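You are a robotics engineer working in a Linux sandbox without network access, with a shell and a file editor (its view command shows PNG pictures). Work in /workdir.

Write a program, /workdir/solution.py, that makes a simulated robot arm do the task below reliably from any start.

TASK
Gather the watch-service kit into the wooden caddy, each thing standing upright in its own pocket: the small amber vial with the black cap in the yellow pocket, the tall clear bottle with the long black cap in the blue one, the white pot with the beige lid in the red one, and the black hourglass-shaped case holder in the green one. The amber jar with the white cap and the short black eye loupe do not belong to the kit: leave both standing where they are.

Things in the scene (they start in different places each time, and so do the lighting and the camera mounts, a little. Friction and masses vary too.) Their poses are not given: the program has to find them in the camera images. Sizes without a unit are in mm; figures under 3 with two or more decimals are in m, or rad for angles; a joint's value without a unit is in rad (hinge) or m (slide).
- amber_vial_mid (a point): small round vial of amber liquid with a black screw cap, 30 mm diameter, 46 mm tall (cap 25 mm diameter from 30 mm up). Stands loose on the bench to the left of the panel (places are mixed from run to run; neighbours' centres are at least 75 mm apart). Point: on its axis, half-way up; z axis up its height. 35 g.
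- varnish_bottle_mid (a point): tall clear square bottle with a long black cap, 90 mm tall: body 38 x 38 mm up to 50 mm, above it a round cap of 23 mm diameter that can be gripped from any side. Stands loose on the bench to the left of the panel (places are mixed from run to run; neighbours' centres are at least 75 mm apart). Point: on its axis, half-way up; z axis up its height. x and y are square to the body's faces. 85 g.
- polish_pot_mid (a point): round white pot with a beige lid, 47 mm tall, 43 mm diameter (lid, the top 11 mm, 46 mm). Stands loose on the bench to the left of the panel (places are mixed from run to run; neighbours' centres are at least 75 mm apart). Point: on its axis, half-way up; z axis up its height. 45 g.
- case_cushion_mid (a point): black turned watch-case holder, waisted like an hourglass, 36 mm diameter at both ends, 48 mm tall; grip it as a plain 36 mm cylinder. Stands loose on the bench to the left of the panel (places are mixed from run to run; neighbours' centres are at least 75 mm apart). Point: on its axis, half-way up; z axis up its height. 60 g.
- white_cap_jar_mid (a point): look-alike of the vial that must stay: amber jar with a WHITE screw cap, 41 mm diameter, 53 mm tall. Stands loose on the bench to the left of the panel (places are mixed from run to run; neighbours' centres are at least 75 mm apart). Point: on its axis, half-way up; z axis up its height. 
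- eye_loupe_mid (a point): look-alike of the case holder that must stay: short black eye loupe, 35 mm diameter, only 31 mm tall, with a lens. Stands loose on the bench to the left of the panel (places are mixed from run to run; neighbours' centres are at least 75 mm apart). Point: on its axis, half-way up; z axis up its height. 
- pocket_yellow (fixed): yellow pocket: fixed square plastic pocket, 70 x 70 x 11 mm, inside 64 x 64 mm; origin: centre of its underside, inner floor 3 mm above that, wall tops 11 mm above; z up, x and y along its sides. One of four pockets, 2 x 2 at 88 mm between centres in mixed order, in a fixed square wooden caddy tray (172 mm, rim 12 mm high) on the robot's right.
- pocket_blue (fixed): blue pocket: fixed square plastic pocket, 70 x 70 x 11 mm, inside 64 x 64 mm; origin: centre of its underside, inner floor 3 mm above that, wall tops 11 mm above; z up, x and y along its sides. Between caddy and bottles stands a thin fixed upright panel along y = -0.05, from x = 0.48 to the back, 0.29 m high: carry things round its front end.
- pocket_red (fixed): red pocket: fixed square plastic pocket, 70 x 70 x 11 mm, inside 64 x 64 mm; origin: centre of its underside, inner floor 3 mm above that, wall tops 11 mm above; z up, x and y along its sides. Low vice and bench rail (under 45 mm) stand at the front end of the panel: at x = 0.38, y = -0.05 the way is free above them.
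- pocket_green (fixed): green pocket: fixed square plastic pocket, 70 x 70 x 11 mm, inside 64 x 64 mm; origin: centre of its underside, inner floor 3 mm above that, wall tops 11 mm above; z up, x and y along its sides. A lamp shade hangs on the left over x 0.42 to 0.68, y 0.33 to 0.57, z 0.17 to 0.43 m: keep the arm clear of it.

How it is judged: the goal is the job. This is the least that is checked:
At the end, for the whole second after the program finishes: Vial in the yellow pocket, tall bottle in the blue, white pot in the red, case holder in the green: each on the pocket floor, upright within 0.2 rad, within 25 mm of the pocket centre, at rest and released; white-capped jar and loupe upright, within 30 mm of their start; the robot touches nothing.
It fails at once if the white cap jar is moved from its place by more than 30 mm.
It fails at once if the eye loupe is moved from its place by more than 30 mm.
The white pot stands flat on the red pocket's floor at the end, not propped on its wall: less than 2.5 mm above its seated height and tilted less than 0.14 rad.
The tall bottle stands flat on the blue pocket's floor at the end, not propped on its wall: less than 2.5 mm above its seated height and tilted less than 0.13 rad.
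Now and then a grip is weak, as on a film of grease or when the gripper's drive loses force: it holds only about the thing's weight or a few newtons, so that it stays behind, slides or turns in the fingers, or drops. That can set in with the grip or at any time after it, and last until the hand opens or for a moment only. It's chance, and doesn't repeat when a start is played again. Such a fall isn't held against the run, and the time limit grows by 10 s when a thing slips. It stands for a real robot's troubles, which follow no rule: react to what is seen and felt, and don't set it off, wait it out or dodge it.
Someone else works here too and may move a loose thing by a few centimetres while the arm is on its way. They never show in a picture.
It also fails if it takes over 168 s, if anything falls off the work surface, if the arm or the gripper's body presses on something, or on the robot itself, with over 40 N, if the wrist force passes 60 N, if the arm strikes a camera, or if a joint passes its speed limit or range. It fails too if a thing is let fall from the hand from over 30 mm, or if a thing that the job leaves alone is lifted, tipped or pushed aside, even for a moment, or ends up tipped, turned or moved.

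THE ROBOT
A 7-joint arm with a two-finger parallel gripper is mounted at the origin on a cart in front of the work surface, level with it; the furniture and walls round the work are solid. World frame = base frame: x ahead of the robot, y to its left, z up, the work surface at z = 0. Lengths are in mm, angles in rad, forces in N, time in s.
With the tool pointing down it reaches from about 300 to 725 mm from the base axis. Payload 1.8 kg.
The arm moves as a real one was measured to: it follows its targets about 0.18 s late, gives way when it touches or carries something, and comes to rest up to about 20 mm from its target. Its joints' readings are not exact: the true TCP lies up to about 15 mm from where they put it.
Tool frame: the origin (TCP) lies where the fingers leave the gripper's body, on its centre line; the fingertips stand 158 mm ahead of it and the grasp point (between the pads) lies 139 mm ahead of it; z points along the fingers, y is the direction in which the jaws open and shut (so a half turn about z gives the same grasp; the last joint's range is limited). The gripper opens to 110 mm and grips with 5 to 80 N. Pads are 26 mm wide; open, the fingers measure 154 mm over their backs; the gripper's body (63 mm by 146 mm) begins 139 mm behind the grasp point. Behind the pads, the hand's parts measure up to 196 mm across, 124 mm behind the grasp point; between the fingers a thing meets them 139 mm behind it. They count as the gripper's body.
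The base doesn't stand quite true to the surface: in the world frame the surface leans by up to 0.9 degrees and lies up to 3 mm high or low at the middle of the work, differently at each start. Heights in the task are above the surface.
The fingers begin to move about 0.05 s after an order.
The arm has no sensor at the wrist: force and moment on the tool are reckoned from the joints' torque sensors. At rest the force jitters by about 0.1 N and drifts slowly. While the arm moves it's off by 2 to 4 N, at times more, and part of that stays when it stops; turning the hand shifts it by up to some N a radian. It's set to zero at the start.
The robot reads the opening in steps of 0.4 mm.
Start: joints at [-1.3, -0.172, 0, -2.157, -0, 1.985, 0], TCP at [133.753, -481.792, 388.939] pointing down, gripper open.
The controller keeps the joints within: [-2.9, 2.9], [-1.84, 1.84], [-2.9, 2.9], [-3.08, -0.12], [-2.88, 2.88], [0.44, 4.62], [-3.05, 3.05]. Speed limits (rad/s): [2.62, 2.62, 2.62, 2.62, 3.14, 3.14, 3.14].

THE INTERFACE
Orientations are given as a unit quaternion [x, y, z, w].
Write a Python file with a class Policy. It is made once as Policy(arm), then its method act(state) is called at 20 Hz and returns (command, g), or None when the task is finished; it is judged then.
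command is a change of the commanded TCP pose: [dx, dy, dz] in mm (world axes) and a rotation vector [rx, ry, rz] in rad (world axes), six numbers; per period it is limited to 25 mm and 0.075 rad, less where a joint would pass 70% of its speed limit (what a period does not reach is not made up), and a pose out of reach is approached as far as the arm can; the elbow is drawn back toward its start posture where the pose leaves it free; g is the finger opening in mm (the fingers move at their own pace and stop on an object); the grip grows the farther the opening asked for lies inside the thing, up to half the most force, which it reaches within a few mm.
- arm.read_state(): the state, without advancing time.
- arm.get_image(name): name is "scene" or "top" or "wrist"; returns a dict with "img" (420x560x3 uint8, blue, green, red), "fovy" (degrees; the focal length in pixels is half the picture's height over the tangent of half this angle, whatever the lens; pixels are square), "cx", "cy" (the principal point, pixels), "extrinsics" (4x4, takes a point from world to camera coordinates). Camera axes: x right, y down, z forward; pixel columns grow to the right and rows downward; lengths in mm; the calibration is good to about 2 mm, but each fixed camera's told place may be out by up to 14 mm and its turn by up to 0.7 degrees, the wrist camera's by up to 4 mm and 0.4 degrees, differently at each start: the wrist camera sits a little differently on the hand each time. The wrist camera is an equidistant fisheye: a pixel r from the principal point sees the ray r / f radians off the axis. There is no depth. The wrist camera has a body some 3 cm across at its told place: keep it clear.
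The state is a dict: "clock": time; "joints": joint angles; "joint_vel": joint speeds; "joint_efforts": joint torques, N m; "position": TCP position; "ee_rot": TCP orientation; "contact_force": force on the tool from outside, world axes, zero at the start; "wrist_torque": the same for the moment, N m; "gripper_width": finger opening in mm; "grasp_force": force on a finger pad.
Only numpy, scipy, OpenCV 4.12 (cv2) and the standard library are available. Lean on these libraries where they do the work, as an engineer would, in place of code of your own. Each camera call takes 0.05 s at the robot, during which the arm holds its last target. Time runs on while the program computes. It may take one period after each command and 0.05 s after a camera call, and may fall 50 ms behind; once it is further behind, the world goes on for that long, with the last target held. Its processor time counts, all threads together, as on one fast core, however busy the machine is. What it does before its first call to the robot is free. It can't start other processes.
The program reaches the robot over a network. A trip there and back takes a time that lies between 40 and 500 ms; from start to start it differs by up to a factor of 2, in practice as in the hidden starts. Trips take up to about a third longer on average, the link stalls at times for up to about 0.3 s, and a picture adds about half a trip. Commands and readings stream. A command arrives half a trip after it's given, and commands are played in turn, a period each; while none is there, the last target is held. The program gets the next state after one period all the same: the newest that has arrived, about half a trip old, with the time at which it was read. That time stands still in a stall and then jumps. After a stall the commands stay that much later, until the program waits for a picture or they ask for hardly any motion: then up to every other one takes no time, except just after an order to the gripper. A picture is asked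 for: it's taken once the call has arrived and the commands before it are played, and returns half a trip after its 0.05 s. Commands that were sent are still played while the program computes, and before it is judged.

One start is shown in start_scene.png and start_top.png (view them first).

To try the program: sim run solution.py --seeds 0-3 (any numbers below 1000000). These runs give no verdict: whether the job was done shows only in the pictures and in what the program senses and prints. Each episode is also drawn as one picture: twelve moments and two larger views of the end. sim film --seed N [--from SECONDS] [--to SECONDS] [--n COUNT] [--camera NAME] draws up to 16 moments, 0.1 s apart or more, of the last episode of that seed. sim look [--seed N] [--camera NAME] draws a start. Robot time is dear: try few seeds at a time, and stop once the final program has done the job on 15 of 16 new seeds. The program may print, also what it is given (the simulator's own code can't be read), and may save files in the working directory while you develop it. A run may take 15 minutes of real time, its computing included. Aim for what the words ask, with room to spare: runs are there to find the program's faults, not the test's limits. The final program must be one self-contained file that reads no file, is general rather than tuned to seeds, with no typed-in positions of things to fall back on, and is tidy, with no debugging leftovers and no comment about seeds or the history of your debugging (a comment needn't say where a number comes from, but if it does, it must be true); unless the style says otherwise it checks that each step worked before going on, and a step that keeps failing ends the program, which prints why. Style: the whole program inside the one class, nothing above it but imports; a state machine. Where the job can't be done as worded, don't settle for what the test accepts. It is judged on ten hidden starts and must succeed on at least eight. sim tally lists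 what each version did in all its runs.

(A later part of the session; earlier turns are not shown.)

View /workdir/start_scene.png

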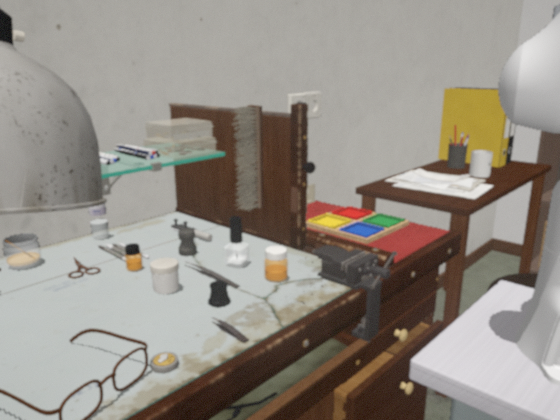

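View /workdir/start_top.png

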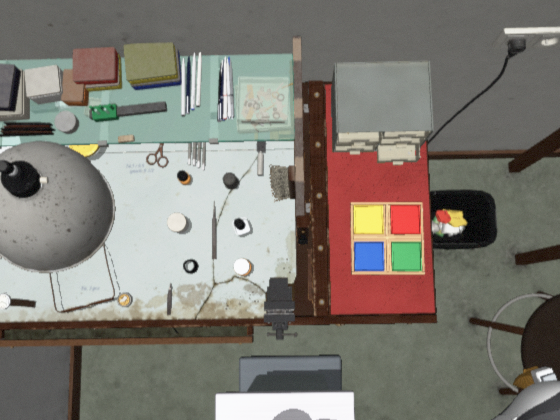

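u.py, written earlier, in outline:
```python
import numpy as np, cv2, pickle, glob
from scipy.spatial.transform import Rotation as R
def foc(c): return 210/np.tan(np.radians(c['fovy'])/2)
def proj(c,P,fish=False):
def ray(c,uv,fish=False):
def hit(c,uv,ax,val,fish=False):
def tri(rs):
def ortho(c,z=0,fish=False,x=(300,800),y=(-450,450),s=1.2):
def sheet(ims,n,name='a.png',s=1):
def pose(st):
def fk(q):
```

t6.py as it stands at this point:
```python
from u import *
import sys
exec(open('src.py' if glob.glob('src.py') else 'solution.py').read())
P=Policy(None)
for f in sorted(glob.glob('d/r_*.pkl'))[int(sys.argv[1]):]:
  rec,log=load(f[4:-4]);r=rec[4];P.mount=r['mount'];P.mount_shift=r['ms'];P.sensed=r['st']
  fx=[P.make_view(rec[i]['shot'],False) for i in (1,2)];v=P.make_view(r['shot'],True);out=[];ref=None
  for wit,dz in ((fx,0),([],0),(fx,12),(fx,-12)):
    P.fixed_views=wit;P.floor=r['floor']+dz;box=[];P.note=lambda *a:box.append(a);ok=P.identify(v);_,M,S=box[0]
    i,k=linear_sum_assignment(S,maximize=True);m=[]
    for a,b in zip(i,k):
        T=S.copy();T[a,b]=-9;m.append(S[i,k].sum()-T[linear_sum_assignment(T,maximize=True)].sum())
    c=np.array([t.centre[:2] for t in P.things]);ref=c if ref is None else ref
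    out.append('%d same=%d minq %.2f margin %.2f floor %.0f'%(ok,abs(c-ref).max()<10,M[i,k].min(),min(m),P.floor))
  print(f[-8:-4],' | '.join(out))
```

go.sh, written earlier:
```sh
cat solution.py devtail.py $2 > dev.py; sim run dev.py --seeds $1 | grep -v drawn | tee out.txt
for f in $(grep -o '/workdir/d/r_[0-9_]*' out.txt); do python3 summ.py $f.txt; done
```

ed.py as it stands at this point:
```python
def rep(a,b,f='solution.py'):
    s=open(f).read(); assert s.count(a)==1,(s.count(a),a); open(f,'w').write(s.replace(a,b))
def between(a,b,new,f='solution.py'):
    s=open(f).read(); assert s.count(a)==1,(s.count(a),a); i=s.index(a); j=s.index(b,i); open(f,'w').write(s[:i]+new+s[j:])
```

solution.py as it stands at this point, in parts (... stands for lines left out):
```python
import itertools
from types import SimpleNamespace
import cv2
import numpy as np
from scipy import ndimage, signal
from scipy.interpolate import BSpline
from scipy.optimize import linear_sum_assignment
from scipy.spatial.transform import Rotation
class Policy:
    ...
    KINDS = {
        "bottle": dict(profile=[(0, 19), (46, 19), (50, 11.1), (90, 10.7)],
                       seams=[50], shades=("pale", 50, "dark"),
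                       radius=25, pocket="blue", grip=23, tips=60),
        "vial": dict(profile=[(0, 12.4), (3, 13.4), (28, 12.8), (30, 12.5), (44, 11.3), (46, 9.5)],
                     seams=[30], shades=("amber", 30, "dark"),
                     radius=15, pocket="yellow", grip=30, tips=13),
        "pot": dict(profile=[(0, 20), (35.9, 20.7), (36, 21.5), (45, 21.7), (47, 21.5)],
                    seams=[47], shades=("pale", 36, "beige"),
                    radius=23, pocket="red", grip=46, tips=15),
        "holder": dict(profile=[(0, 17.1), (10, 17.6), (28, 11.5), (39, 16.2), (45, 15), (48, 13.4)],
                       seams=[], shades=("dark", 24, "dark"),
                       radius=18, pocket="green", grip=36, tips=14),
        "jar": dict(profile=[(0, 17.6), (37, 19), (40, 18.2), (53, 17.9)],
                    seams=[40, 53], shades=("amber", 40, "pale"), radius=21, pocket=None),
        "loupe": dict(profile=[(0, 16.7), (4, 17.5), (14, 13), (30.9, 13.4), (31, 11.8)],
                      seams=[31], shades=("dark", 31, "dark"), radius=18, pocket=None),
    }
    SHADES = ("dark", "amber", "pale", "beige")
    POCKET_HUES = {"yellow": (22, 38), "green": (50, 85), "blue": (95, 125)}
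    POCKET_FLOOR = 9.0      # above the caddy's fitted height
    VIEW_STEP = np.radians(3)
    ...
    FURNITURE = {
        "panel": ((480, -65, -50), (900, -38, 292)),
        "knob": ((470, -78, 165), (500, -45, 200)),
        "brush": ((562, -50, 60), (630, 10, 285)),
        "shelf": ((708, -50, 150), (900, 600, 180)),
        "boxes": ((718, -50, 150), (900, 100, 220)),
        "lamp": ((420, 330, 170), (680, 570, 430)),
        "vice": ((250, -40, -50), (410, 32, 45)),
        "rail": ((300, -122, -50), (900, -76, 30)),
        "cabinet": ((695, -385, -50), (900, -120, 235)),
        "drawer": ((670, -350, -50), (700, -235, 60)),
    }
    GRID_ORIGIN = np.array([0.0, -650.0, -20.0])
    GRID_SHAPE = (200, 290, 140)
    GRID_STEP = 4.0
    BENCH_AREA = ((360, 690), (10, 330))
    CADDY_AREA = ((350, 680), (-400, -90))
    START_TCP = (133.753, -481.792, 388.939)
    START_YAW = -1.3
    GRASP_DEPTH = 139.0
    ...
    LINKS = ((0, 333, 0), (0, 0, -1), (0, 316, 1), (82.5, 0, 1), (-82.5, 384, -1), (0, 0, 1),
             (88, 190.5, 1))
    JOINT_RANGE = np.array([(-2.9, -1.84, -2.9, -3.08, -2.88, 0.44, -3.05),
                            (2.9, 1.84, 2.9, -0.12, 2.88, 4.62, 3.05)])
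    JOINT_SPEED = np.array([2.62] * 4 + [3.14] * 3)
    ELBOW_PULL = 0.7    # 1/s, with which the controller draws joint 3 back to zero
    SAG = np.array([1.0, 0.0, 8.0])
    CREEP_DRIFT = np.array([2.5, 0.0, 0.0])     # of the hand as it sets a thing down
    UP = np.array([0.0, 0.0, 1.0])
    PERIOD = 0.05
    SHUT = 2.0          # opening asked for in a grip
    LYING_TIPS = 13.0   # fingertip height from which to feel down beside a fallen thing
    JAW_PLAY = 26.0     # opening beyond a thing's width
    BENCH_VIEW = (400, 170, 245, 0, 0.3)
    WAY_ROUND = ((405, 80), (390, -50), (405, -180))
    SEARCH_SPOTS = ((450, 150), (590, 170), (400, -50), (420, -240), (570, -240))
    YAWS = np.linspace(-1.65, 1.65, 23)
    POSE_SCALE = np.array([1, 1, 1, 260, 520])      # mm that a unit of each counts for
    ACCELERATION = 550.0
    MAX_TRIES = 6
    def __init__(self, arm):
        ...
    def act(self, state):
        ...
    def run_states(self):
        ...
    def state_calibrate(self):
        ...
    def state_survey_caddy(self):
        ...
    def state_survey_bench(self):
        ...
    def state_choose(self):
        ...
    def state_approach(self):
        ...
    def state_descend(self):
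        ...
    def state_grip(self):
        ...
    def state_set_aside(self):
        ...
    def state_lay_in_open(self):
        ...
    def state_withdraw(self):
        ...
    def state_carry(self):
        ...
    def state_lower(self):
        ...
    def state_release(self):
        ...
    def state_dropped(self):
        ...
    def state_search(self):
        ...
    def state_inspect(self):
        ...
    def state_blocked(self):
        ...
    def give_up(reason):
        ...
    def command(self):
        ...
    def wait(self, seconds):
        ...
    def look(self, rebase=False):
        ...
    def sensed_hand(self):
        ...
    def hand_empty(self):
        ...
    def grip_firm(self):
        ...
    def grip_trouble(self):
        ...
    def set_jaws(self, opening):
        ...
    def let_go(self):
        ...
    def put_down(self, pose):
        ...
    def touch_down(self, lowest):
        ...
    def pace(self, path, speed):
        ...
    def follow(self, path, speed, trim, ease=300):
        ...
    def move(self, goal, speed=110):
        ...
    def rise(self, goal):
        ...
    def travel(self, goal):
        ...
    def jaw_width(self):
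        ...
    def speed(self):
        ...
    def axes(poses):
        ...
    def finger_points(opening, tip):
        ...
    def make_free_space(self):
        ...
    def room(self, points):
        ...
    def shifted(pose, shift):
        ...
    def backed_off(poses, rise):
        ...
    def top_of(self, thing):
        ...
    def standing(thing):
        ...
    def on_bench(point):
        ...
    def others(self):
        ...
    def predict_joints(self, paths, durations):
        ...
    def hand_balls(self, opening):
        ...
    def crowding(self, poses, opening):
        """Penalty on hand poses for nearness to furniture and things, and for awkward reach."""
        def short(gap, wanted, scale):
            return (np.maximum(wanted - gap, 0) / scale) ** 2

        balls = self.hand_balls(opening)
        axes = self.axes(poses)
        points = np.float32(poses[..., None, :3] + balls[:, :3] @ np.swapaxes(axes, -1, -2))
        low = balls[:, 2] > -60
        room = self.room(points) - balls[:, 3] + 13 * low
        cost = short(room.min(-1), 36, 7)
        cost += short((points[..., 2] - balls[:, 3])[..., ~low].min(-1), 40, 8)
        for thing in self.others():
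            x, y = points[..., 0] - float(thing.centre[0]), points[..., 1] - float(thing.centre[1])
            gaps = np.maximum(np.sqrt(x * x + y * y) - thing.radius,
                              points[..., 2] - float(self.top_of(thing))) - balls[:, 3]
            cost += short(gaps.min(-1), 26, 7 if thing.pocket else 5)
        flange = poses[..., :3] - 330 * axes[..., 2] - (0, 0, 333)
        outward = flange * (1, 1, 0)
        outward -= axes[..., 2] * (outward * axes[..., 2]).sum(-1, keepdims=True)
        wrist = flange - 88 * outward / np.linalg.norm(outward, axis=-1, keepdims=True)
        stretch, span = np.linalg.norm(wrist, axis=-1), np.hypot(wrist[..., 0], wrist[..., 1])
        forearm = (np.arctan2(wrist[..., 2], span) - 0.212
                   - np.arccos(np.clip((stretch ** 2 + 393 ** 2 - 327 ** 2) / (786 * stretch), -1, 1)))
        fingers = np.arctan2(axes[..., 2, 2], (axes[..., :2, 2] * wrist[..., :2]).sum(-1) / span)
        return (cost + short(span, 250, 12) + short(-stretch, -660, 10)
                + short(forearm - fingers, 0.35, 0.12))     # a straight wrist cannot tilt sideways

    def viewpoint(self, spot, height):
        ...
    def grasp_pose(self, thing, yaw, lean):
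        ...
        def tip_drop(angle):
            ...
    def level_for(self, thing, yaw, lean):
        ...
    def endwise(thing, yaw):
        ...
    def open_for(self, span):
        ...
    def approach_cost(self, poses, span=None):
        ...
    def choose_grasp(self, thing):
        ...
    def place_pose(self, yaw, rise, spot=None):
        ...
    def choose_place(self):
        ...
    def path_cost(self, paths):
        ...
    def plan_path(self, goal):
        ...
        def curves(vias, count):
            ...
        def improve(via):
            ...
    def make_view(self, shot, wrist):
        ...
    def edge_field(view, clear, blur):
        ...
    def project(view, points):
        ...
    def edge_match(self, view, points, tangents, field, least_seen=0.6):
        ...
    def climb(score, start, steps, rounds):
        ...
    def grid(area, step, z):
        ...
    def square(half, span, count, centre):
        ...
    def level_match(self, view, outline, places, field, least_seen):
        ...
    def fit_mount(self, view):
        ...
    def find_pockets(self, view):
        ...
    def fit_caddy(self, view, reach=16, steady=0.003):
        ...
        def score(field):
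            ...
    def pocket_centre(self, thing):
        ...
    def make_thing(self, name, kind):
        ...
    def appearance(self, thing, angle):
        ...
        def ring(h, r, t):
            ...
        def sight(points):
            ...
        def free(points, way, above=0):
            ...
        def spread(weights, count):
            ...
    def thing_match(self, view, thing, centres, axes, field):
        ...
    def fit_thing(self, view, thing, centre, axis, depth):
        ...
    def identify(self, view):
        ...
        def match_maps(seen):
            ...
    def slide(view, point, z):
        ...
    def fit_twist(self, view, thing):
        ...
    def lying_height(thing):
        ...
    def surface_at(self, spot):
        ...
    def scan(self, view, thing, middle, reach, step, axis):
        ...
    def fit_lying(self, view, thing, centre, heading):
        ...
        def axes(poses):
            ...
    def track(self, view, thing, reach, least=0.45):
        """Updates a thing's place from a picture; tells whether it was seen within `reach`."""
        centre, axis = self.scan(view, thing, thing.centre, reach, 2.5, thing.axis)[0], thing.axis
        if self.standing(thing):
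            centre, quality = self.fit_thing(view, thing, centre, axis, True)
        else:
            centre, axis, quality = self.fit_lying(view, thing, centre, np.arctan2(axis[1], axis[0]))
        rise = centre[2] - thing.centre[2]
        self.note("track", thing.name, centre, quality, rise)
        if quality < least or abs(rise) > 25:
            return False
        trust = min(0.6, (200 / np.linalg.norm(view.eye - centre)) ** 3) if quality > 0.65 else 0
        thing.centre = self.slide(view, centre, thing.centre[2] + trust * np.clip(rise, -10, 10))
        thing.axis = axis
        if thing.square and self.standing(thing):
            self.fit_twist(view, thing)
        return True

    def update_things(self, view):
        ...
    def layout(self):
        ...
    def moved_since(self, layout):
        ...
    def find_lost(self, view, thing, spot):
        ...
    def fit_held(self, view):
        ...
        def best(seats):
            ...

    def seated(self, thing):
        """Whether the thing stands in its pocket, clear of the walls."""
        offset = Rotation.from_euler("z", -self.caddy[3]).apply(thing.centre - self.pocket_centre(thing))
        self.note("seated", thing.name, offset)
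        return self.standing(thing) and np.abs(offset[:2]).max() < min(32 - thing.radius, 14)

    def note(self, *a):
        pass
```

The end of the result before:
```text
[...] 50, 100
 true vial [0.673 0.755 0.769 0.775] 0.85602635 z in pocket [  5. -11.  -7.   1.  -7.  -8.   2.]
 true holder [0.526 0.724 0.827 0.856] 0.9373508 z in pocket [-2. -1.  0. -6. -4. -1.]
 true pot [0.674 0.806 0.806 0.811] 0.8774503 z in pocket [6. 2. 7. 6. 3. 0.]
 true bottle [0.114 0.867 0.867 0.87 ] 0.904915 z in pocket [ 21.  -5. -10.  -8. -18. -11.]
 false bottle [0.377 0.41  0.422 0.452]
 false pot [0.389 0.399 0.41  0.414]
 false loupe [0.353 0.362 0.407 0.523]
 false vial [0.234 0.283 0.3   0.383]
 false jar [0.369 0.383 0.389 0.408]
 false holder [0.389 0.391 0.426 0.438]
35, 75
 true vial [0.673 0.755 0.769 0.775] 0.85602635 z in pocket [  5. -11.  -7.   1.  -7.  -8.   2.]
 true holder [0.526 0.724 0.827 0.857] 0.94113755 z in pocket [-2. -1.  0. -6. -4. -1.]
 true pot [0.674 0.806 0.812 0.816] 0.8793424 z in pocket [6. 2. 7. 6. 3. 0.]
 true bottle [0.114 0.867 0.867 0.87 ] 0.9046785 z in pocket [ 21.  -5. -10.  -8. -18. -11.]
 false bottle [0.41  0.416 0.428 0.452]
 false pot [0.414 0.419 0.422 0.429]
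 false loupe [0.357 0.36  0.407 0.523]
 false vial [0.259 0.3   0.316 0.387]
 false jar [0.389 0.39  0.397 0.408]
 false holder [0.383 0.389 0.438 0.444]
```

```bash
cd /workdir; sed -i 's/50, 100, L2/40, 80, L2/' solution.py; cat > t9.py <<'E'
from u import *
exec(open('solution.py').read());P=Policy(None);V=[]
for f in sorted(glob.glob('d/r_*.pkl'))[1:]:
  rec,log=load(f[4:-4])
  for r,n in zip(rec,rec[1:]):
    if r['state'] in('approach','descend') and r['thing']=='bottle' and n['things'][0][0][1]>0:
      P.mount=r['mount'];P.mount_shift=r['ms'];P.sensed=r['st'];V.append((P.make_view(r['shot'],True),n['things'][0][0],r['floor']))
for top in ([(90,10.7)],[(88,10.7),(90,9.7)],[(87,10.6),(90,9)],[(86,10.5),(90,8.5)]):
  t=P.make_thing('bottle',dict(P.KINDS['bottle'],profile=[(0,19),(46,19),(50,11.1)]+top))
  r=np.array([(c[2]-45-fl,q) for v,c0,fl in V for c,q in [P.fit_thing(v,t,c0,t.axis,True)]]);print(top,r.mean(0),r[:,0].round())
E
OMP_NUM_THREADS=1 python3 t9.py; OMP_NUM_THREADS=1 python3 t6.py 7 | head -1; sed -n 1,560p solution.py
```

```text
[(90, 10.7)] [-1.152  0.91 ] [ -2.  -2.  -4.  -4.  -1.   3.  -0.   2.   5.  -4.  -4.  -2.   3. -10.  -1.   4.  -6.  -3.  -0.  -2.   2.   5.  -1.   2.   4.  -9.  -5.  -1.]
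[(88, 10.7), (90, 9.7)] [1.598 0.88 ] [ 6.  1. -1. -3.  2.  7.  2.  5.  9.  0. -3.  2.  7. -7.  1.  4. -9. -2.  3.  2.  5.  9.  2.  5.  8. -8. -3.  2.]
[(87, 10.6), (90, 9)] [4.634 0.872] [ 9.  6.  3.  1.  6.  8.  6.  8. 11.  6.  1.  4.  9. -4.  2.  7. -7.  2.  5.  6.  8. 11.  6.  8. 10. -5. -0.  4.]
[(86, 10.5), (90, 8.5)] [7.634 0.871] [13.  7.  6.  6.  8. 10.  9. 12. 13. 10.  6.  6. 11.  0.  6.  8. -3.  4.  8. 10. 11. 14.  8. 12. 13. -1.  2.  6.]
1610 1 same=1 minq 0.54 margin 1.18 floor -2 | 1 same=1 minq 0.54 margin 0.42 floor -2 | 1 same=1 minq 0.55 margin 1.02 floor -0 | 1 same=1 minq 0.51 margin 1.11 floor -6
import itertools
from types import SimpleNamespace

import cv2
import numpy as np
from scipy import ndimage, signal
from scipy.interpolate import BSpline
from scipy.optimize import linear_sum_assignment
from scipy.spatial.transform import Rotation


class Policy:
    """Gathers the watch-service kit into the caddy.

    A state machine: each state_* method yields one command per period for as long
    as it lasts and returns the name of the next state. Units are mm, rad, N, s.
    A hand pose is (x, y, z, yaw, lean): the grasp point, the turn about the
    vertical, and the tilt about the jaw axis (positive: fingers point ahead).
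    """

    # profile: (height, radius) knots as the camera sees them; seams: heights of rims
    # that show inside the outline; shades: (lower shade, height of the change, upper
    # shade); radius: the room it takes; grip: its width between the pads; tips: how
    # far above its foot the fingertips end in a grasp.
    KINDS = {
        "bottle": dict(profile=[(0, 19), (46, 19), (50, 11.1), (90, 10.7)],
                       seams=[50], shades=("pale", 50, "dark"),
                       radius=25, pocket="blue", grip=23, tips=60),
        "vial": dict(profile=[(0, 12.4), (3, 13.4), (28, 12.8), (30, 12.5), (44, 11.3), (46, 9.5)],
                     seams=[30], shades=("amber", 30, "dark"),
                     radius=15, pocket="yellow", grip=30, tips=13),
        "pot": dict(profile=[(0, 20), (35.9, 20.7), (36, 21.5), (45, 21.7), (47, 21.5)],
                    seams=[47], shades=("pale", 36, "beige"),
                    radius=23, pocket="red", grip=46, tips=15),
        "holder": dict(profile=[(0, 17.1), (10, 17.6), (28, 11.5), (39, 16.2), (45, 15), (48, 13.4)],
                       seams=[], shades=("dark", 24, "dark"),
                       radius=18, pocket="green", grip=36, tips=14),
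        "jar": dict(profile=[(0, 17.6), (37, 19), (40, 18.2), (53, 17.9)],
                    seams=[40, 53], shades=("amber", 40, "pale"), radius=21, pocket=None),
        "loupe": dict(profile=[(0, 16.7), (4, 17.5), (14, 13), (30.9, 13.4), (31, 11.8)],
                      seams=[31], shades=("dark", 31, "dark"), radius=18, pocket=None),
    }
    SHADES = ("dark", "amber", "pale", "beige")
    POCKET_HUES = {"yellow": (22, 38), "green": (50, 85), "blue": (95, 125)}
    POCKET_FLOOR = 9.0      # above the caddy's fitted height
    VIEW_STEP = np.radians(3)

    # Keep-out boxes (low corner, high corner) round the fixed furniture.
    FURNITURE = {
        "panel": ((480, -65, -50), (900, -38, 292)),
        "knob": ((470, -78, 165), (500, -45, 200)),
        "brush": ((562, -50, 60), (630, 10, 285)),
        "shelf": ((708, -50, 150), (900, 600, 180)),
        "boxes": ((718, -50, 150), (900, 100, 220)),
        "lamp": ((420, 330, 170), (680, 570, 430)),
        "vice": ((250, -40, -50), (410, 32, 45)),
        "rail": ((300, -122, -50), (900, -76, 30)),
        "cabinet": ((695, -385, -50), (900, -120, 235)),
        "drawer": ((670, -350, -50), (700, -235, 60)),
    }
    GRID_ORIGIN = np.array([0.0, -650.0, -20.0])
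    GRID_SHAPE = (200, 290, 140)
    GRID_STEP = 4.0
    BENCH_AREA = ((360, 690), (10, 330))
    CADDY_AREA = ((350, 680), (-400, -90))

    START_TCP = (133.753, -481.792, 388.939)
    START_YAW = -1.3
    GRASP_DEPTH = 139.0
    # Modified Denavit-Hartenberg links: length, offset, twist in quarter turns.
    LINKS = ((0, 333, 0), (0, 0, -1), (0, 316, 1), (82.5, 0, 1), (-82.5, 384, -1), (0, 0, 1),
             (88, 190.5, 1))
    JOINT_RANGE = np.array([(-2.9, -1.84, -2.9, -3.08, -2.88, 0.44, -3.05),
                            (2.9, 1.84, 2.9, -0.12, 2.88, 4.62, 3.05)])
    JOINT_SPEED = np.array([2.62] * 4 + [3.14] * 3)
    ELBOW_PULL = 0.7    # 1/s, with which the controller draws joint 3 back to zero
    SAG = np.array([1.0, 0.0, 8.0])
    CREEP_DRIFT = np.array([2.5, 0.0, 0.0])     # of the hand as it sets a thing down
    UP = np.array([0.0, 0.0, 1.0])
    PERIOD = 0.05
    SHUT = 2.0          # opening asked for in a grip
    LYING_TIPS = 13.0   # fingertip height from which to feel down beside a fallen thing
    JAW_PLAY = 26.0     # opening beyond a thing's width
    BENCH_VIEW = (400, 170, 245, 0, 0.3)
    WAY_ROUND = ((405, 80), (390, -50), (405, -180))
    SEARCH_SPOTS = ((450, 150), (590, 170), (400, -50), (420, -240), (570, -240))
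    YAWS = np.linspace(-1.65, 1.65, 23)
    POSE_SCALE = np.array([1, 1, 1, 260, 520])      # mm that a unit of each counts for
    ACCELERATION = 550.0
    MAX_TRIES = 6

    def __init__(self, arm):
        cv2.setNumThreads(1)
        self.arm = arm
        self.rng = np.random.default_rng(0)
        self.things = [self.make_thing(name, kind) for name, kind in self.KINDS.items()]
        self.free_space = self.make_free_space()
        self.pose = np.array([*self.START_TCP, self.START_YAW, 0.0])
        self.pose[2] -= self.GRASP_DEPTH
        self.sent = (np.array(self.START_TCP), self.axes(self.pose))
        self.trim = np.zeros(3)     # added to targets to cancel sag and friction
        self.opening = 110.0
        self.sensed = None
        self.mount = None           # told transform from hand to wrist camera
        self.mount_shift = np.zeros(3)
        self.mount_fits = []
        self.fixed_views = []
        self.caddy = None           # x, y, z, yaw
        self.pockets = {}           # colour -> place in the caddy
        self.floor = 0.0            # height of the bench as the arm reads it
        self.thing = None           # the thing being worked on
        self.grasp = None           # hand pose chosen to take it
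        self.span = 0.0             # its width between the pads in that pose
        self.needs_room = False     # it has fallen where it cannot be stood up
        self.held = None            # how it sits in the hand
        self.last_held_at = None
        self.trouble = None         # why the last move stopped short
        self.state = "calibrate"
        self.steps = self.run_states()

    def act(self, state):
        self.sensed = state
        command = next(self.steps, None)
        return None if command is None else (command, float(self.opening))

    def run_states(self):
        while self.state != "end":
            outcome = getattr(self, "state_" + self.state)()
            self.state = outcome if isinstance(outcome, str) else (yield from outcome)

    # ------------------------------------------------------------------ states

    def state_calibrate(self):
        """Takes the fixed cameras' pictures while the arm is out of their way."""
        hand = np.eye(4)
        hand[:3, :3] = Rotation.from_quat(self.sensed["ee_rot"]).as_matrix()
        hand[:3, 3] = self.sensed_hand()
        shot = self.arm.get_image("wrist")
        self.mount = shot["extrinsics"] @ hand
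        self.fit_mount(self.make_view(shot, True))
        for _ in range(3):
            self.fixed_views = [self.make_view(self.arm.get_image(name), False)
                                for name in ("top", "scene")]
            if self.find_pockets(self.fixed_views[0]):
                return "survey_caddy"
            yield from self.wait(0.5)
        return self.give_up("the top camera does not show the caddy's pockets")

    def state_survey_caddy(self):
        for rise in (0, 40, -40):
            view = yield from self.travel(self.viewpoint(self.caddy[:3], 150 + rise))
            if view is None:
                return "blocked"
            self.fit_mount(view)
            if self.fit_caddy(view, reach=50, steady=0):
                self.floor = self.caddy[2] / 2 + 2
                return "survey_bench"
        return self.give_up("the wrist camera does not show the caddy")

    def state_survey_bench(self):
        for shift in ((0, 0, 0), (-25, 20, 10), (20, -20, 30)):
            view = yield from self.travel(self.shifted(self.BENCH_VIEW, shift))
            if view is None:
                return "blocked"
            self.fit_mount(view)
            if self.identify(view):
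                return "choose"
        return self.give_up("could not tell the six things on the bench apart")

    def state_choose(self):
        """The thing nearest the panel's front end first: it clears the way for the others."""
        waiting = [t for t in self.things if t.pocket and not t.placed]
        if not waiting:
            return "inspect"
        self.thing = min(waiting, key=lambda t: t.centre[0] + 1.1 * t.centre[1])
        return "approach"

    def state_approach(self):
        """Closes in by stages, looking again each time, since things may have been moved."""
        thing = self.thing
        thing.tries += 1
        if thing.tries > self.MAX_TRIES:
            return self.give_up(f"the {thing.name} is not in its pocket after {self.MAX_TRIES} tries")
        for _ in range(4):
            turn = self.choose_grasp(thing)
            if turn is None:
                return self.give_up(f"there is no room to take hold of the {thing.name}")
            self.span = thing.height if self.endwise(thing, turn[0]) else thing.grip
            self.opening = self.open_for(self.span)
            before = self.layout()
            above = self.top_of(thing) + 40 - self.grasp_pose(thing, *turn)[2]
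            view = yield from self.travel(self.backed_off(self.grasp_pose(thing, *turn), above + 45))
            if view is None:
                return "blocked"
            if thing not in self.update_things(view):
                thing.hidden = True
                return "search"
            if self.moved_since(before):
                continue
            if not (yield from self.move(self.backed_off(self.grasp_pose(thing, *turn), above))):
                break
            if thing not in self.update_things((yield from self.look())):
                return "search"
            if not self.moved_since(before):
                self.grasp = self.grasp_pose(thing, *turn)
                return "descend"
        return "withdraw"

    def state_descend(self):
        """Goes down round the thing and centres it between the pads."""
        for attempt in range(4):
            if not (yield from self.move(self.grasp, 80)):
                break
            view = yield from self.look()
            if not self.track(view, self.thing, 14):
                break
            self.grasp = self.grasp_pose(self.thing, *self.grasp[3:])
            error = abs((self.grasp[:3] - view.hand) @ view.hand_axes)
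            if np.all(error - 0.5 * attempt < (4.5, 3.5, 4.5)):
                return "grip"
        return "withdraw"

    def state_grip(self):
        """Shuts the jaws, lifts a little and checks that the thing came along."""
        thing = self.thing
        if not self.standing(thing):
            yield from self.touch_down(self.grasp[2] - self.LYING_TIPS + 1)
        axes = Rotation.from_quat(self.sensed["ee_rot"]).as_matrix()
        offset, axis = (thing.centre - self.sensed_hand()) @ axes, thing.axis @ axes
        yield from self.set_jaws(self.SHUT)
        if not -4 < self.span - self.sensed["gripper_width"] < 14 or not self.grip_firm():
            print(f"poor grip on the {thing.name}: letting go")
            return "withdraw"
        twist = np.angle(thing.twist) / 4 - self.pose[3] if self.standing(thing) else 0.0
        self.held = SimpleNamespace(offset=offset * (1, 0, 1), twist=twist, axis=axis,
                                    level=np.arctan2(axis[0], -axis[2]))
        self.last_held_at = thing.centre
        yield from self.rise(self.shifted(self.pose, (0, 0, 17)))
        view = yield from self.look()
        if self.hand_empty():
            return "dropped"
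        if self.grip_firm() and (self.needs_room or self.fit_held(view) < 7):
            return "lay_in_open" if self.needs_room else "carry"
        print(f"the {thing.name} slips as it is lifted: setting it back")
        yield from self.touch_down(self.pose[2] - 18)
        return "withdraw"

    def state_set_aside(self):
        """The grip has weakened over the bench: stands the thing on a free spot to regrip it."""
        thing = self.thing
        print(f"the grip on the {thing.name} is weak: setting it down")
        spots = self.grid(((420, 661), (80, 261)), 15, self.floor).reshape(-1, 3)
        poses = np.array([self.place_pose(yaw, 0, spot) for spot in spots for yaw in self.YAWS[::2]])
        detour = np.linalg.norm((poses - self.pose) * self.POSE_SCALE, axis=1)
        return (yield from self.put_down(poses[(self.approach_cost(poses) + detour / 40).argmin()]))

    def state_lay_in_open(self):
        """Lays a fallen thing crosswise in front of the caddy, where the hand can lean freely."""
        spot = (max(self.caddy[0] - 150, 375), self.caddy[1])
        height = self.surface_at(spot) + self.lying_height(self.thing)
        poses = np.array([(*spot, height, yaw, self.pose[4]) for yaw in self.YAWS])
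        poses[:, :3] -= self.axes(poses) @ self.held.offset
        ahead, leftward, _ = (self.axes(poses) @ self.held.axis).T
        cost = self.approach_cost(poses) + 200 * (ahead - 0.15) ** 2 + 8 * leftward
        return (yield from self.put_down(poses[cost.argmin()]))

    def state_withdraw(self):
        """Opens the hand and backs away for another try."""
        yield from self.let_go()
        return "approach"

    def state_carry(self):
        """Takes the thing to its pocket and centres it there, just above the walls."""
        view = yield from self.travel(self.place_pose(self.choose_place(), 38))
        rise, free = 18, self.sensed["contact_force"][2]
        for attempt in range(8):
            if self.hand_empty():
                return "dropped"
            if view is None:
                return "set_aside" if self.trouble == "weak" else "blocked"
            self.fit_caddy(view)
            self.fit_held(view)
            if self.sensed["contact_force"][2] - free > 4.5:    # it hangs lower than it looks
                rise, self.trim = rise + 12, self.SAG
            target = self.place_pose(self.pose[3], rise)
            error = target - self.pose
            if abs(error[4]) > 0.2:
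                view = yield from self.travel(self.place_pose(self.choose_place(), 38))
                free = self.sensed["contact_force"][2]
            elif np.hypot(*error[:2]) > 2 + 0.6 * attempt or abs(error[2]) > 8:
                yield from self.move(target)
                view = yield from self.look()
            else:
                return "lower"
        return self.give_up(f"cannot centre the {self.thing.name} over its pocket")

    def state_lower(self):
        landed = yield from self.touch_down(self.place_pose(self.pose[3], -16)[2])
        if not landed and self.grip_firm():
            return self.give_up(f"felt no floor under the {self.thing.name}")
        return "release"

    def state_release(self):
        thing = self.thing
        thing.centre, thing.axis = self.pocket_centre(thing) + self.UP * thing.height / 2, self.UP
        thing.twist = 0.0
        yield from self.let_go()
        view = yield from self.look()
        self.fit_caddy(view)
        if thing not in self.update_things(view):
            return "search"
        thing.placed = self.seated(thing)
        return "choose" if thing.placed else "approach"

    def state_dropped(self):
        print(f"the {self.thing.name} slipped out of the hand")
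        self.thing.centre, self.thing.twist, self.held = self.last_held_at, 0.0, None
        yield from self.rise(self.shifted(self.pose, (0, 0, 30)))
        return "search"

    def state_search(self):
        """Looks for a lost thing, standing or lying: where it last was, then all round."""
        thing = self.thing
        spots = [thing.centre] + sorted(self.SEARCH_SPOTS, key=lambda s: abs(s[1] - thing.centre[1]))
        self.opening = 90.0
        for spot in spots:
            view = yield from self.travel(self.viewpoint(spot, 150))
            if view is None:
                return "blocked"
            if self.find_lost(view, thing, spot):
                thing.placed = self.seated(thing)
                return "choose" if thing.placed else "approach"
        return self.give_up(f"cannot find the {thing.name}")

    def state_inspect(self):
        """Last look at the whole caddy."""
        kit = [t for t in self.things if t.pocket]
        seen = []
        for height in (140, 180):
            view = yield from self.travel(self.viewpoint(self.caddy[:3], height))
            if view is None:
                return "blocked"
            self.fit_caddy(view)
            seen += self.update_things(view)
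            if all(t in seen for t in kit):
                break
        for thing in kit:
            thing.placed = thing in seen and self.seated(thing)
        if not all(t.placed for t in kit):
            return "choose"
        print("done: all four things stand in their pockets")
        return "end"

    def state_blocked(self):
        return self.give_up("the arm finds no clear way")

    @staticmethod
    def give_up(reason):
        print("giving up:", reason)
        return "end"

    # ------------------------------------------------------------------ moving and feeling

    def command(self):
        """The change that takes the commanded TCP to the present hand pose plus trim."""
        turn = Rotation.from_matrix(self.axes(self.pose) @ self.sent[1].T).as_rotvec()
        turn *= min(1, 0.06 / (np.linalg.norm(turn * (2, 2, 1)) + 1e-9))
        axes = Rotation.from_rotvec(turn).as_matrix() @ self.sent[1]
        tcp = self.pose[:3] + self.trim - self.GRASP_DEPTH * axes[:, 2]
        change = np.r_[tcp - self.sent[0], turn]
        self.sent = (tcp, axes)
        return change

    def wait(self, seconds):
        for _ in range(round(seconds / self.PERIOD)):
            yield self.command()

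    def look(self, rebase=False):
        """Wrist picture at rest; what the arm fell short of its target goes into the trim.

        With `rebase`, a shortfall too large for friction is put down to commands that
        the controller cut short, and the record of what was sent is corrected.
        """
        yield from self.wait(0.35)
        shot = self.arm.get_image("wrist")
        self.sensed = self.arm.read_state()
        view = self.make_view(shot, True)
        self.trim = self.trim + self.pose[:3] - view.hand
        self.pose = np.r_[view.hand, self.pose[3:]]
        askew = Rotation.from_matrix(view.hand_axes @ self.sent[1].T).magnitude() > 0.06
        if rebase and (askew or np.linalg.norm(self.trim - self.SAG) > 14):
            self.note("REBASE", askew, self.trim)
            axes, self.trim = view.hand_axes if askew else self.sent[1], self.SAG
            self.sent = (view.hand + self.trim - self.GRASP_DEPTH * axes[:, 2], axes)
        return view

    def sensed_hand(self):
        ahead = Rotation.from_quat(self.sensed["ee_rot"]).apply((0, 0, self.GRASP_DEPTH))
        return self.sensed["position"] + ahead

    def hand_empty(self):
        return self.sensed["gripper_width"] < self.SHUT + 6

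    def grip_firm(self):
        return not self.hand_empty() and self.sensed["grasp_force"] > 15

    def grip_trouble(self):
        """Whether the load is lost, or held weakly while there is still bench below it."""
        if not self.held:
            return None
        if self.hand_empty():
            return "lost"
        self.last_held_at = self.sensed_hand()
        over_bench = self.state == "carry" and self.pose[1] > 20
        return "weak" if over_bench and not self.grip_firm() else None

    def set_jaws(self, opening):
        """Runs the jaws gently to an opening and waits until they are there or pressing."""
        self.opening = self.sensed["gripper_width"]
        shutting = opening < self.opening
        for _ in range(round(2 / self.PERIOD)):
            self.opening += np.clip(opening - self.opening, -4, 5)
            yield self.command()
            there = abs(self.sensed["gripper_width"] - opening) < (3 if shutting else 14)
            if abs(self.opening - opening) < 0.1 and (there or shutting and self.grip_firm()):
                return

    def let_go(self):
        self.held = None
        yield from self.set_jaws(self.open_for(self.span))
        yield from self.rise(self.backed_off(self.pose, np.clip(200 - self.pose[2], 5, 75)))

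    def put_down(self, pose):
        """Sets the load down with the hand at `pose`, to be taken again; gives the next state."""
        view = yield from self.travel(self.shifted(pose, (0, 0, 22)))
        if self.hand_empty():
            return "dropped"
        if view is None:
            return "blocked"
        yield from self.touch_down(pose[2] - 10)
        axes = self.axes(pose)
        self.thing.centre = np.r_[self.sensed_hand()[:2], pose[2]] + axes @ self.held.offset
        axis = axes @ self.held.axis
        self.thing.axis = self.UP if axis[2] > 0.7 else axis
        self.thing.twist, self.thing.hidden = 0.0, False
        return "withdraw"

    def touch_down(self, lowest):
        """Creeps down until the load is taken, then eases off; tells whether it was."""
        free = self.sensed["contact_force"][2]
        landed = False
        while not landed and self.sensed_hand()[2] > lowest and self.pose[2] > lowest - 30:
            self.pose[2] -= 0.8
            yield self.command()
            landed = self.sensed["contact_force"][2] - free > 4.5
        eased = np.r_[self.pose[:2], max(self.pose[2], self.sensed_hand()[2] - 3), self.pose[3:]]
        for self.pose in np.linspace(self.pose, eased, 4)[1:]:
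            yield self.command()
        yield from self.wait(0.25)
        return landed

    def pace(self, path, speed):
        """One pose per period, slowed until no joint hurries and the elbow keeps its posture."""
        strides = np.diff(path, axis=0) * self.POSE_SCALE
        lengths = np.linalg.norm(strides, axis=1) + 1e-6
        bends = np.linalg.norm(np.diff(strides / lengths[:, None], axis=0), axis=1) / lengths[1:]
        limit = np.r_[0, np.minimum(speed ** 2, self.ACCELERATION / (bends + 1e-9)), 0]
        along = np.r_[0, np.cumsum(lengths)]
        speeds = np.sqrt((limit + 2 * self.ACCELERATION * abs(along - along[:, None])).min(1))
        times = np.r_[0, np.cumsum(2 * lengths / (speeds[1:] + speeds[:-1]))]
        for slowing in (1, 1.25, 1.6, 2.2, 3):
            ticks = np.linspace(0, times[-1], int(slowing * times[-1] / self.PERIOD) + 2)
            poses = np.stack([np.interp(ticks, times, column) for column in path.T], 1)
            joints = self.predict_joints(poses[None], np.full((1, len(ticks)), self.PERIOD))[0]
            haste = (abs(np.diff(joints, axis=0)) / self.JOINT_SPEED).max() / self.PERIOD
            if haste < 0.5 and abs(joints[:, 2]).max() < max(0.8, abs(joints[0, 2]) + 0.1):
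                break
        self.note("pace", slowing, haste, abs(joints[:, 2]).max(), joints[-1])
        return poses

    def follow(self, path, speed, trim, ease=300):
        """Runs along a path, taking on `trim` over the first `ease` mm.

        Stops and returns False if the hand bumps or strays, or if its grip fails.
        """
        poses = self.pace(path, speed)
        along = np.r_[0, np.cumsum(np.linalg.norm(np.diff(poses[:, :3], axis=0), axis=1) + 1e-6)]
        first_trim, force = self.trim, self.sensed["contact_force"]
        stray = 30 + np.linalg.norm(poses[0, :3] - self.sensed_hand())
        for k in range(1, len(poses)):
            self.pose = poses[k].copy()
            self.trim = first_trim + (trim - first_trim) * min(along[k] / min(ease, along[-1]), 1)
            yield self.command()
            self.trouble = self.grip_trouble()
            if self.trouble:
                return False
            apart = np.linalg.norm(poses[:k + 1, :3] - self.sensed_hand(), axis=1)
            push = np.linalg.norm(self.sensed["contact_force"] - force)
            if push > 10 + min(along[k] / 40, 8) or apart.min() > stray:
                self.trouble = "bump"
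                print("the hand is pushed or off its path: backing up")
                back = np.searchsorted(along, along[apart.argmin()] - 15, "right") - 1
                for pose in poses[max(back, 0):k][::-1]:
                    self.pose = pose.copy()
                    yield self.command()
                yield from self.look(rebase=True)
                return False
        return True

    def move(self, goal, speed=110):
        return (yield from self.follow(np.linspace(self.pose, goal, 30), speed, self.trim))

    def rise(self, goal):
        """Straight move up, offsetting the outward swing that joint friction gives it."""
        outward = np.r_[goal[:2], 0] / np.hypot(*goal[:2])
        trim = self.trim - 8 * outward + 3 * self.UP
        return (yield from self.follow(np.linspace(self.pose, goal, 30), 140, trim, 20))

    def travel(self, goal):
        """Planned move and a look from the goal; None if it was not reached."""
        for _ in range(3):
            path = self.plan_path(goal)
            if path is None:
                self.trouble = "no path"
                continue
            if (yield from self.follow(path, self.speed(), self.SAG)):
                return (yield from self.look(rebase=True))
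            if self.trouble != "bump":
                break
        return None

    def jaw_width(self):
        return self.span if self.held else self.opening

    def speed(self):
        return 240 if self.held else 300

    # ------------------------------------------------------------------ planning

    @staticmethod
    def axes(poses):
        """Rotation matrices of hand poses."""
        yaw, lean = poses[..., 3], poses[..., 4]
        cy, sy, cl, sl = np.cos(yaw), np.sin(yaw), np.cos(lean), np.sin(lean)
        rows = [cy * cl, sy, cy * sl, sy * cl, -cy, sy * sl, sl, 0 * cy, -cl]
        return np.stack(rows, -1).reshape(*np.shape(yaw), 3, 3)

    @staticmethod
    def finger_points(opening, tip):
        """Corners along one finger and its carrier, in the hand frame."""
        backs = ((19, tip), (-15, max(tip, 18)), (-45, 30), (-75, 37), (-100, 43), (-124, 43))
        return np.array([(x, opening / 2 + y, z) for z, back in backs
                         for y in (0, back) for x in (-13, 13)], float)

    def make_free_space(self):
        """Distance to the nearest furniture on a grid."""
        ticks = np.ix_(*(np.float32(o + self.GRID_STEP * np.arange(n))
                         for o, n in zip(self.GRID_ORIGIN, self.GRID_SHAPE)))
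        nearest = np.full(self.GRID_SHAPE, 200, np.float32)
        for low, high in self.FURNITURE.values():
```

```bash
cd /workdir; python3 - <<'E'
from ed import *
rep("(50, 11.1), (90, 10.7)]","(50, 11.1), (88, 10.7), (90, 10.2)]")
rep("min(0.6, (200","min(0.45, (200")
rep('self.sensed["grasp_force"] > 15','self.sensed["grasp_force"] > 28')
rep('''        for attempt in range(4):
            if not (yield from self.move(self.grasp, 80)):
                break
            view = yield from self.look()
            if not self.track(''','''        free = self.sensed["contact_force"][2]
        for attempt in range(4):
            if not (yield from self.move(self.grasp, 80)):
                break
            view = yield from self.look()
            if self.sensed["contact_force"][2] - free > 6 or not self.track(''')
rep("            axes, self.trim = view.hand_axes if askew else self.sent[1], self.SAG\n","            axes = view.hand_axes if askew else self.sent[1]\n            self.trim = self.SAG\n")
rep('''        return (cost + short(span''','''        return (cost + short(span''')
rep('''        flange = poses[..., :3] - 330''','''
        # Wrist seen from the shoulder, and the slopes of forearm and fingers in the arm's plane.
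        flange = poses[..., :3] - 330''')
rep("        low = balls[:, 2] > -60\n","        low = balls[:, 2] > -60     # fingers and load, which may pass closer\n")
rep("    BENCH_AREA =","    # Areas searched in the pictures: (x range, y range).\n    BENCH_AREA =")
rep("(405, -180))\n","(405, -180))       # past the panel's front end\n")
E
cp solution.py src.py; sed -i 's/^cat solution.py/cat src.py/' go.sh; sed -i "s/f='solution.py'/f='src.py'/" ed.py
cat > mk.py <<'E'
import re
s=open('src.py').read();s=s.replace("\n    def note(self, *a):\n        pass\n","");s=re.sub(r' *self\.note\(.*\n','',s);open('solution.py','w').write(s)
E
cat > inj2.py <<'E'

Dev=Policy
class Policy(Dev):
    "test wrapper: reports a weak pad force once (pot), drops vial and bottle once"
    done=();n=0;weak=False
    def act(s,st):
        if s.state=='carry' and s.thing.name=='pot' and 'pot' not in s.done and s.pose[2]>72: s.done+=('pot',);s.weak=True
        s.weak=s.weak and s.state in('carry','set_aside')
        r=Dev.act(s,dict(st,grasp_force=9.) if s.weak else st)
        if r and s.state=='carry' and s.thing.name not in s.done and s.pose[1]<dict(vial=-65,bottle=-90).get(s.thing.name,-999):
            s.done+=(s.thing.name,);s.n=6;print('INJECT',s.thing.name,round(st['clock'],1),s.pose)
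        if r and s.n: s.n-=1;return r[0],s.thing.grip+4
        return r
E
bash go.sh 7,9 inj2.py | cut -c1-330
```

```text
seed 7: stopped at 178.01 s: out of time (178.01 s, 12.33 s of it while the program computed)
  peaks (forces smoothed over 0.04 s; joint_speed as a share of its limit): {'wrist_N': 8.57, 'joint_speed': 0.47}
  printed:
    /workdir/d/r_1799219876_2180
    the grip on the pot is weak: setting it down
    INJECT vial 48.8 [398.91 -73.39  96.57  -0.06   0.22]
    the vial slipped out of the hand
    INJECT bottle 127.8 [430.02 -95.75 141.21   0.19   0.27]
    the bottle slipped out of the hand
seed 9: ran (125.32 s, 15.48 s of it while the program computed)
  peaks (forces smoothed over 0.04 s; joint_speed as a share of its limit): {'wrist_N': 6.56, 'joint_speed': 0.45}; upsets: ['amber_vial was moved 22 mm at 9.2 s']
  printed:
    /workdir/d/r_1799219876_2179
    INJECT vial 18.8 [410.77 -74.04 109.05  -0.39   0.26]
    the vial slipped out of the hand
    INJECT bottle 73.9 [409.69 -97.95 136.44   0.18   0.1 ]
    the bottle slipped out of the hand
    giving up: the bottle is not in its pocket after 6 tries
    cali surv surv |7 appr desc grip carr drop sear appr desc grip lay_ with appr desc grip carr lowe rele |62 appr desc grip carr drop sear appr sear appr sear appr sear appr sear appr sear appr
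2 run
2180.txt
  touch [('p', 'T', 445, 76, 42), ('p', 'T', 3, -1, -2), ('v', 'T', 394, -44, 32), ('v', 'T', 406, -247, 23), ('v', 'F', 408, -265, 11), ('v', 'T', 3, -2, 5), ('b', 'F', 367, -208, 13), ('b', 'T', 399, -277, 13), ('b', 'F', 394, -291, 12), ('b', 'T', 0, -2, 13)]
  seat [('p', 0, -1), ('v', -137, 226), ('v', -137, 226), ('v', 1, -2), ('b', -206, 93), ('b', -4, 0)]
  heldq [0.83, 0.75, 0.74, 0.82, 0.77, 0.54, 0.45, 0.44, 0.45, 0.43, 0.51, 0.24, 0.21, 0.22, 0.21]
  room [68, 26, 34, 16, 27, 38, 20, 30, 19, 38, 32, 37, 26, -2, 138, 105, 25, 22, 34, 66, 27, 117, 41, 21] q3max 0.53
  q {'pot': [0.98, 0.93, 0.89, 0.98, 0.95, 0.93, 0.89, 1.01], 'vial': [1.01, 0.93, 0.88, 0.39, 0.65, 0.61, 0.59, 0.62, 0.72, 0.7, 0.75, 0.76, 0.67], 'bottle': [0.86, 0.91, 0.86, 0.53, 0.5, 0.46, 0.67, 0.64, 0.5, 0.77], 'holder': [0.97, 0.97, 0.97]}
   53.27 lost [(array([347.15, -95.44,   4.33]), array([0., 0., 1.]), np.float32(0.33243373)), (array([387.71, -56.26,  21.33]), array([-0.04,  1.  ,  0.  ]), np.float32(0.60136986)), (array([389.68, -74
   60.52 lost [(array([386.7 , -35.81,  32.33]), array([0., 0., 1.]), np.float32(0.4199445)), (array([388.26, -55.03,  21.33]), array([-0.04,  1.  ,  0.  ]), np.float32(0.7959317)), (array([388.64, -70.8
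   95.33 turned (array([-11.4 ,  22.  ,   0.86]), np.float32(0.51354367), np.float64(7.348469228349535))
   101.17 turned (array([-7.4 , 16.  ,  0.76]), np.float32(0.42874703), np.float64(1.0))
   103.17 turned (array([-8.26, 17.46,  0.76]), np.float32(0.42817587), np.float64(0.0))
   131.28 lost [(array([ 380.01, -192.07,   33.5 ]), array([0., 0., 1.]), np.float32(0.25582027)), (array([ 388.3 , -189.71,    6.5 ]), array([-0.79, -0.62, -0.  ]), np.float32(0.70206344)), (array([ 567
   157.98 turned (array([-37.14,  50.94,   1.16]), np.float32(0.37655038), np.float64(33.13608305156178))
   164.46 turned (array([-39.14,  53.94,   1.16]), np.float32(0.39739737), np.float64(36.510272527057374))
   165.54 turned (array([-39.14,  53.94,   1.16]), np.float32(0.40700823), np.float64(36.510272527057374))
   166.42 turned (array([-39.14,  53.94,   1.16]), np.float32(0.39018577), np.float64(36.510272527057374))
2179.txt
  touch [('v', 'F', 376, -56, 19), ('v', 'T', 435, -257, 21), ('v', 'F', 431, -282, 17), ('v', 'T', -4, 4, 4)]
  seat [('v', -239, 171), ('v', -1, 8), ('b', -83, 168), ('b', -77, 168), ('b', -78, 168), ('b', -83, 168), ('b', -78, 168), ('b', -58, 167)]
  heldq [0.74, 0.43, 0.35, 0.34, 0.35, 0.3, 0.27, 0.5]
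  room [76, 30, 81, 83, 25, 22, 33, -2, 108, 19, 22, 18, 33, 80, 25, 25, 54, 17, 17, 49, 17, 17, 50, 25, 25, 56, 17, 17, 51] q3max 0.47
  q {'vial': [0.92, 0.92, 0.91, 0.89, 0.64, 0.67, 0.62, 0.73, 0.76, 0.73, 0.72], 'bottle': [0.95, 0.87, 0.89, 0.37, 0.4, 0.39, 0.34, 0.43]}
   22.62 lost [(array([348.48, -94.53,   2.42]), array([0., 0., 1.]), np.float32(0.335794)), (array([378.1 , -59.83,  13.42]), array([ 0.99, -0.12, -0.  ]), np.float32(0.69213337)), (array([378.03, -59.7
   48.52 turned (array([-7.74, 12.87,  0.86]), np.float32(0.43120605), np.float64(0.0))
   54.57 caddy False [ 586.07 -262.69   -3.58    0.06]
   54.57 turned (array([-12.74,  27.87,   0.86]), np.float32(0.54878306), np.float64(15.811388300841896))
   55.61 caddy False [ 586.07 -262.69   -3.58    0.06]
   55.61 turned (array([-7.74, 21.87,  0.66]), np.float32(0.5157335), np.float64(10.816653826391967))
   56.45 turned (array([-7.74, 21.87,  0.66]), np.float32(0.52166736), np.float64(10.816653826391967))
   57.34 caddy False [ 584.01 -258.44   -5.17    0.09]
   57.34 turned (array([-7.74, 21.87,  0.66]), np.float32(0.52933764), np.float64(10.816653826391967))
   58.17 caddy False [ 584.01 -258.44   -5.17    0.09]
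   58.17 turned (array([-7.74, 21.87,  0.66]), np.float32(0.5283701), np.float64(10.816653826391967))
   77.12 lost [(array([381.44, -63.84,  38.25]), array([0., 0., 1.]), np.float32(0.35971564)), (array([441.7 , -59.75,  14.25]), array([ 1.  , -0.08, -0.  ]), np.float32(0.4337101)), (array([351.87,  22.
   79.68 lost [(array([465.69, -58.44,  21.25]), array([0., 0., 1.]), np.float32(0.59810764)), (array([435.38, -56.93,  15.25]), array([ 1.  , -0.06, -0.  ]), np.float32(0.57585126)), (array([395.29, -48
   86.12 lost [(array([390.94, -18.78,  71.25]), array([0., 0., 1.]), np.float32(0.33059874)), (array([440.98, -57.16,  25.25]), array([ 1.  , -0.06, -0.  ]), np.float32(0.39514202)), (array([445.15, -59
   88.63 lost [(array([465.95, -58.06,  19.25]), array([0., 0., 1.]), np.float32(0.6126004)), (array([441.12, -57.18,  17.25]), array([ 1.  , -0.08, -0.  ]), np.float32(0.5511817)), (array([394.49, -48.4
   94.88 lost [(array([451.25,  91.16,  35.25]), array([0., 0., 1.]), np.float32(0.37655488)), (array([340.4 ,  10.33,  -0.75]), array([ 0.06, -1.  , -0.  ]), np.float32(0.4038536)), (array([444.62, -59.
   97.33 lost [(array([465.73, -58.23,  20.25]), array([0., 0., 1.]), np.float32(0.62177855)), (array([440.48, -57.05,  19.25]), array([ 1.  , -0.08, -0.  ]), np.float32(0.5662648)), (array([395.24, -48.
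   103.58 lost [(array([384.93, -17.43,  48.25]), array([0., 0., 1.]), np.float32(0.30211353)), (array([441.11, -57.07,  26.25]), array([ 1.  , -0.08, -0.  ]), np.float32(0.40419644)), (array([347.93,   
   106.08 lost [(array([466.35, -58.29,  19.25]), array([0., 0., 1.]), np.float32(0.6047453)), (array([435.38, -56.94,  15.25]), array([ 1.  , -0.06, -0.  ]), np.float32(0.58125114)), (array([395.28, -48
   112.40 lost [(array([390.7 , -18.38,  72.25]), array([0., 0., 1.]), np.float32(0.31240565)), (array([445.23, -59.6 ,   0.25]), array([ 1.  , -0.06, -0.  ]), np.float32(0.44577202)), (array([398.03, -4
   114.74 lost [(array([465.95, -58.06,  19.25]), array([0., 0., 1.]), np.float32(0.59058094)), (array([440.48, -57.05,  19.25]), array([ 1.  , -0.08, -0.  ]), np.float32(0.55495393)), (array([394.88, -4
   121.07 lost [(array([390.01, -20.64,  60.25]), array([0., 0., 1.]), np.float32(0.3310745)), (array([444.73, -59.38,   4.25]), array([ 1.  , -0.06, -0.  ]), np.float32(0.4776307)), (array([348.28,  10.
   123.54 lost [(array([465.19, -58.01,  23.25]), array([0., 0., 1.]), np.float32(0.61574966)), (array([435.  , -56.75,  18.25]), array([ 1.  , -0.06, -0.  ]), np.float32(0.5799916)), (array([394.89, -50
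```

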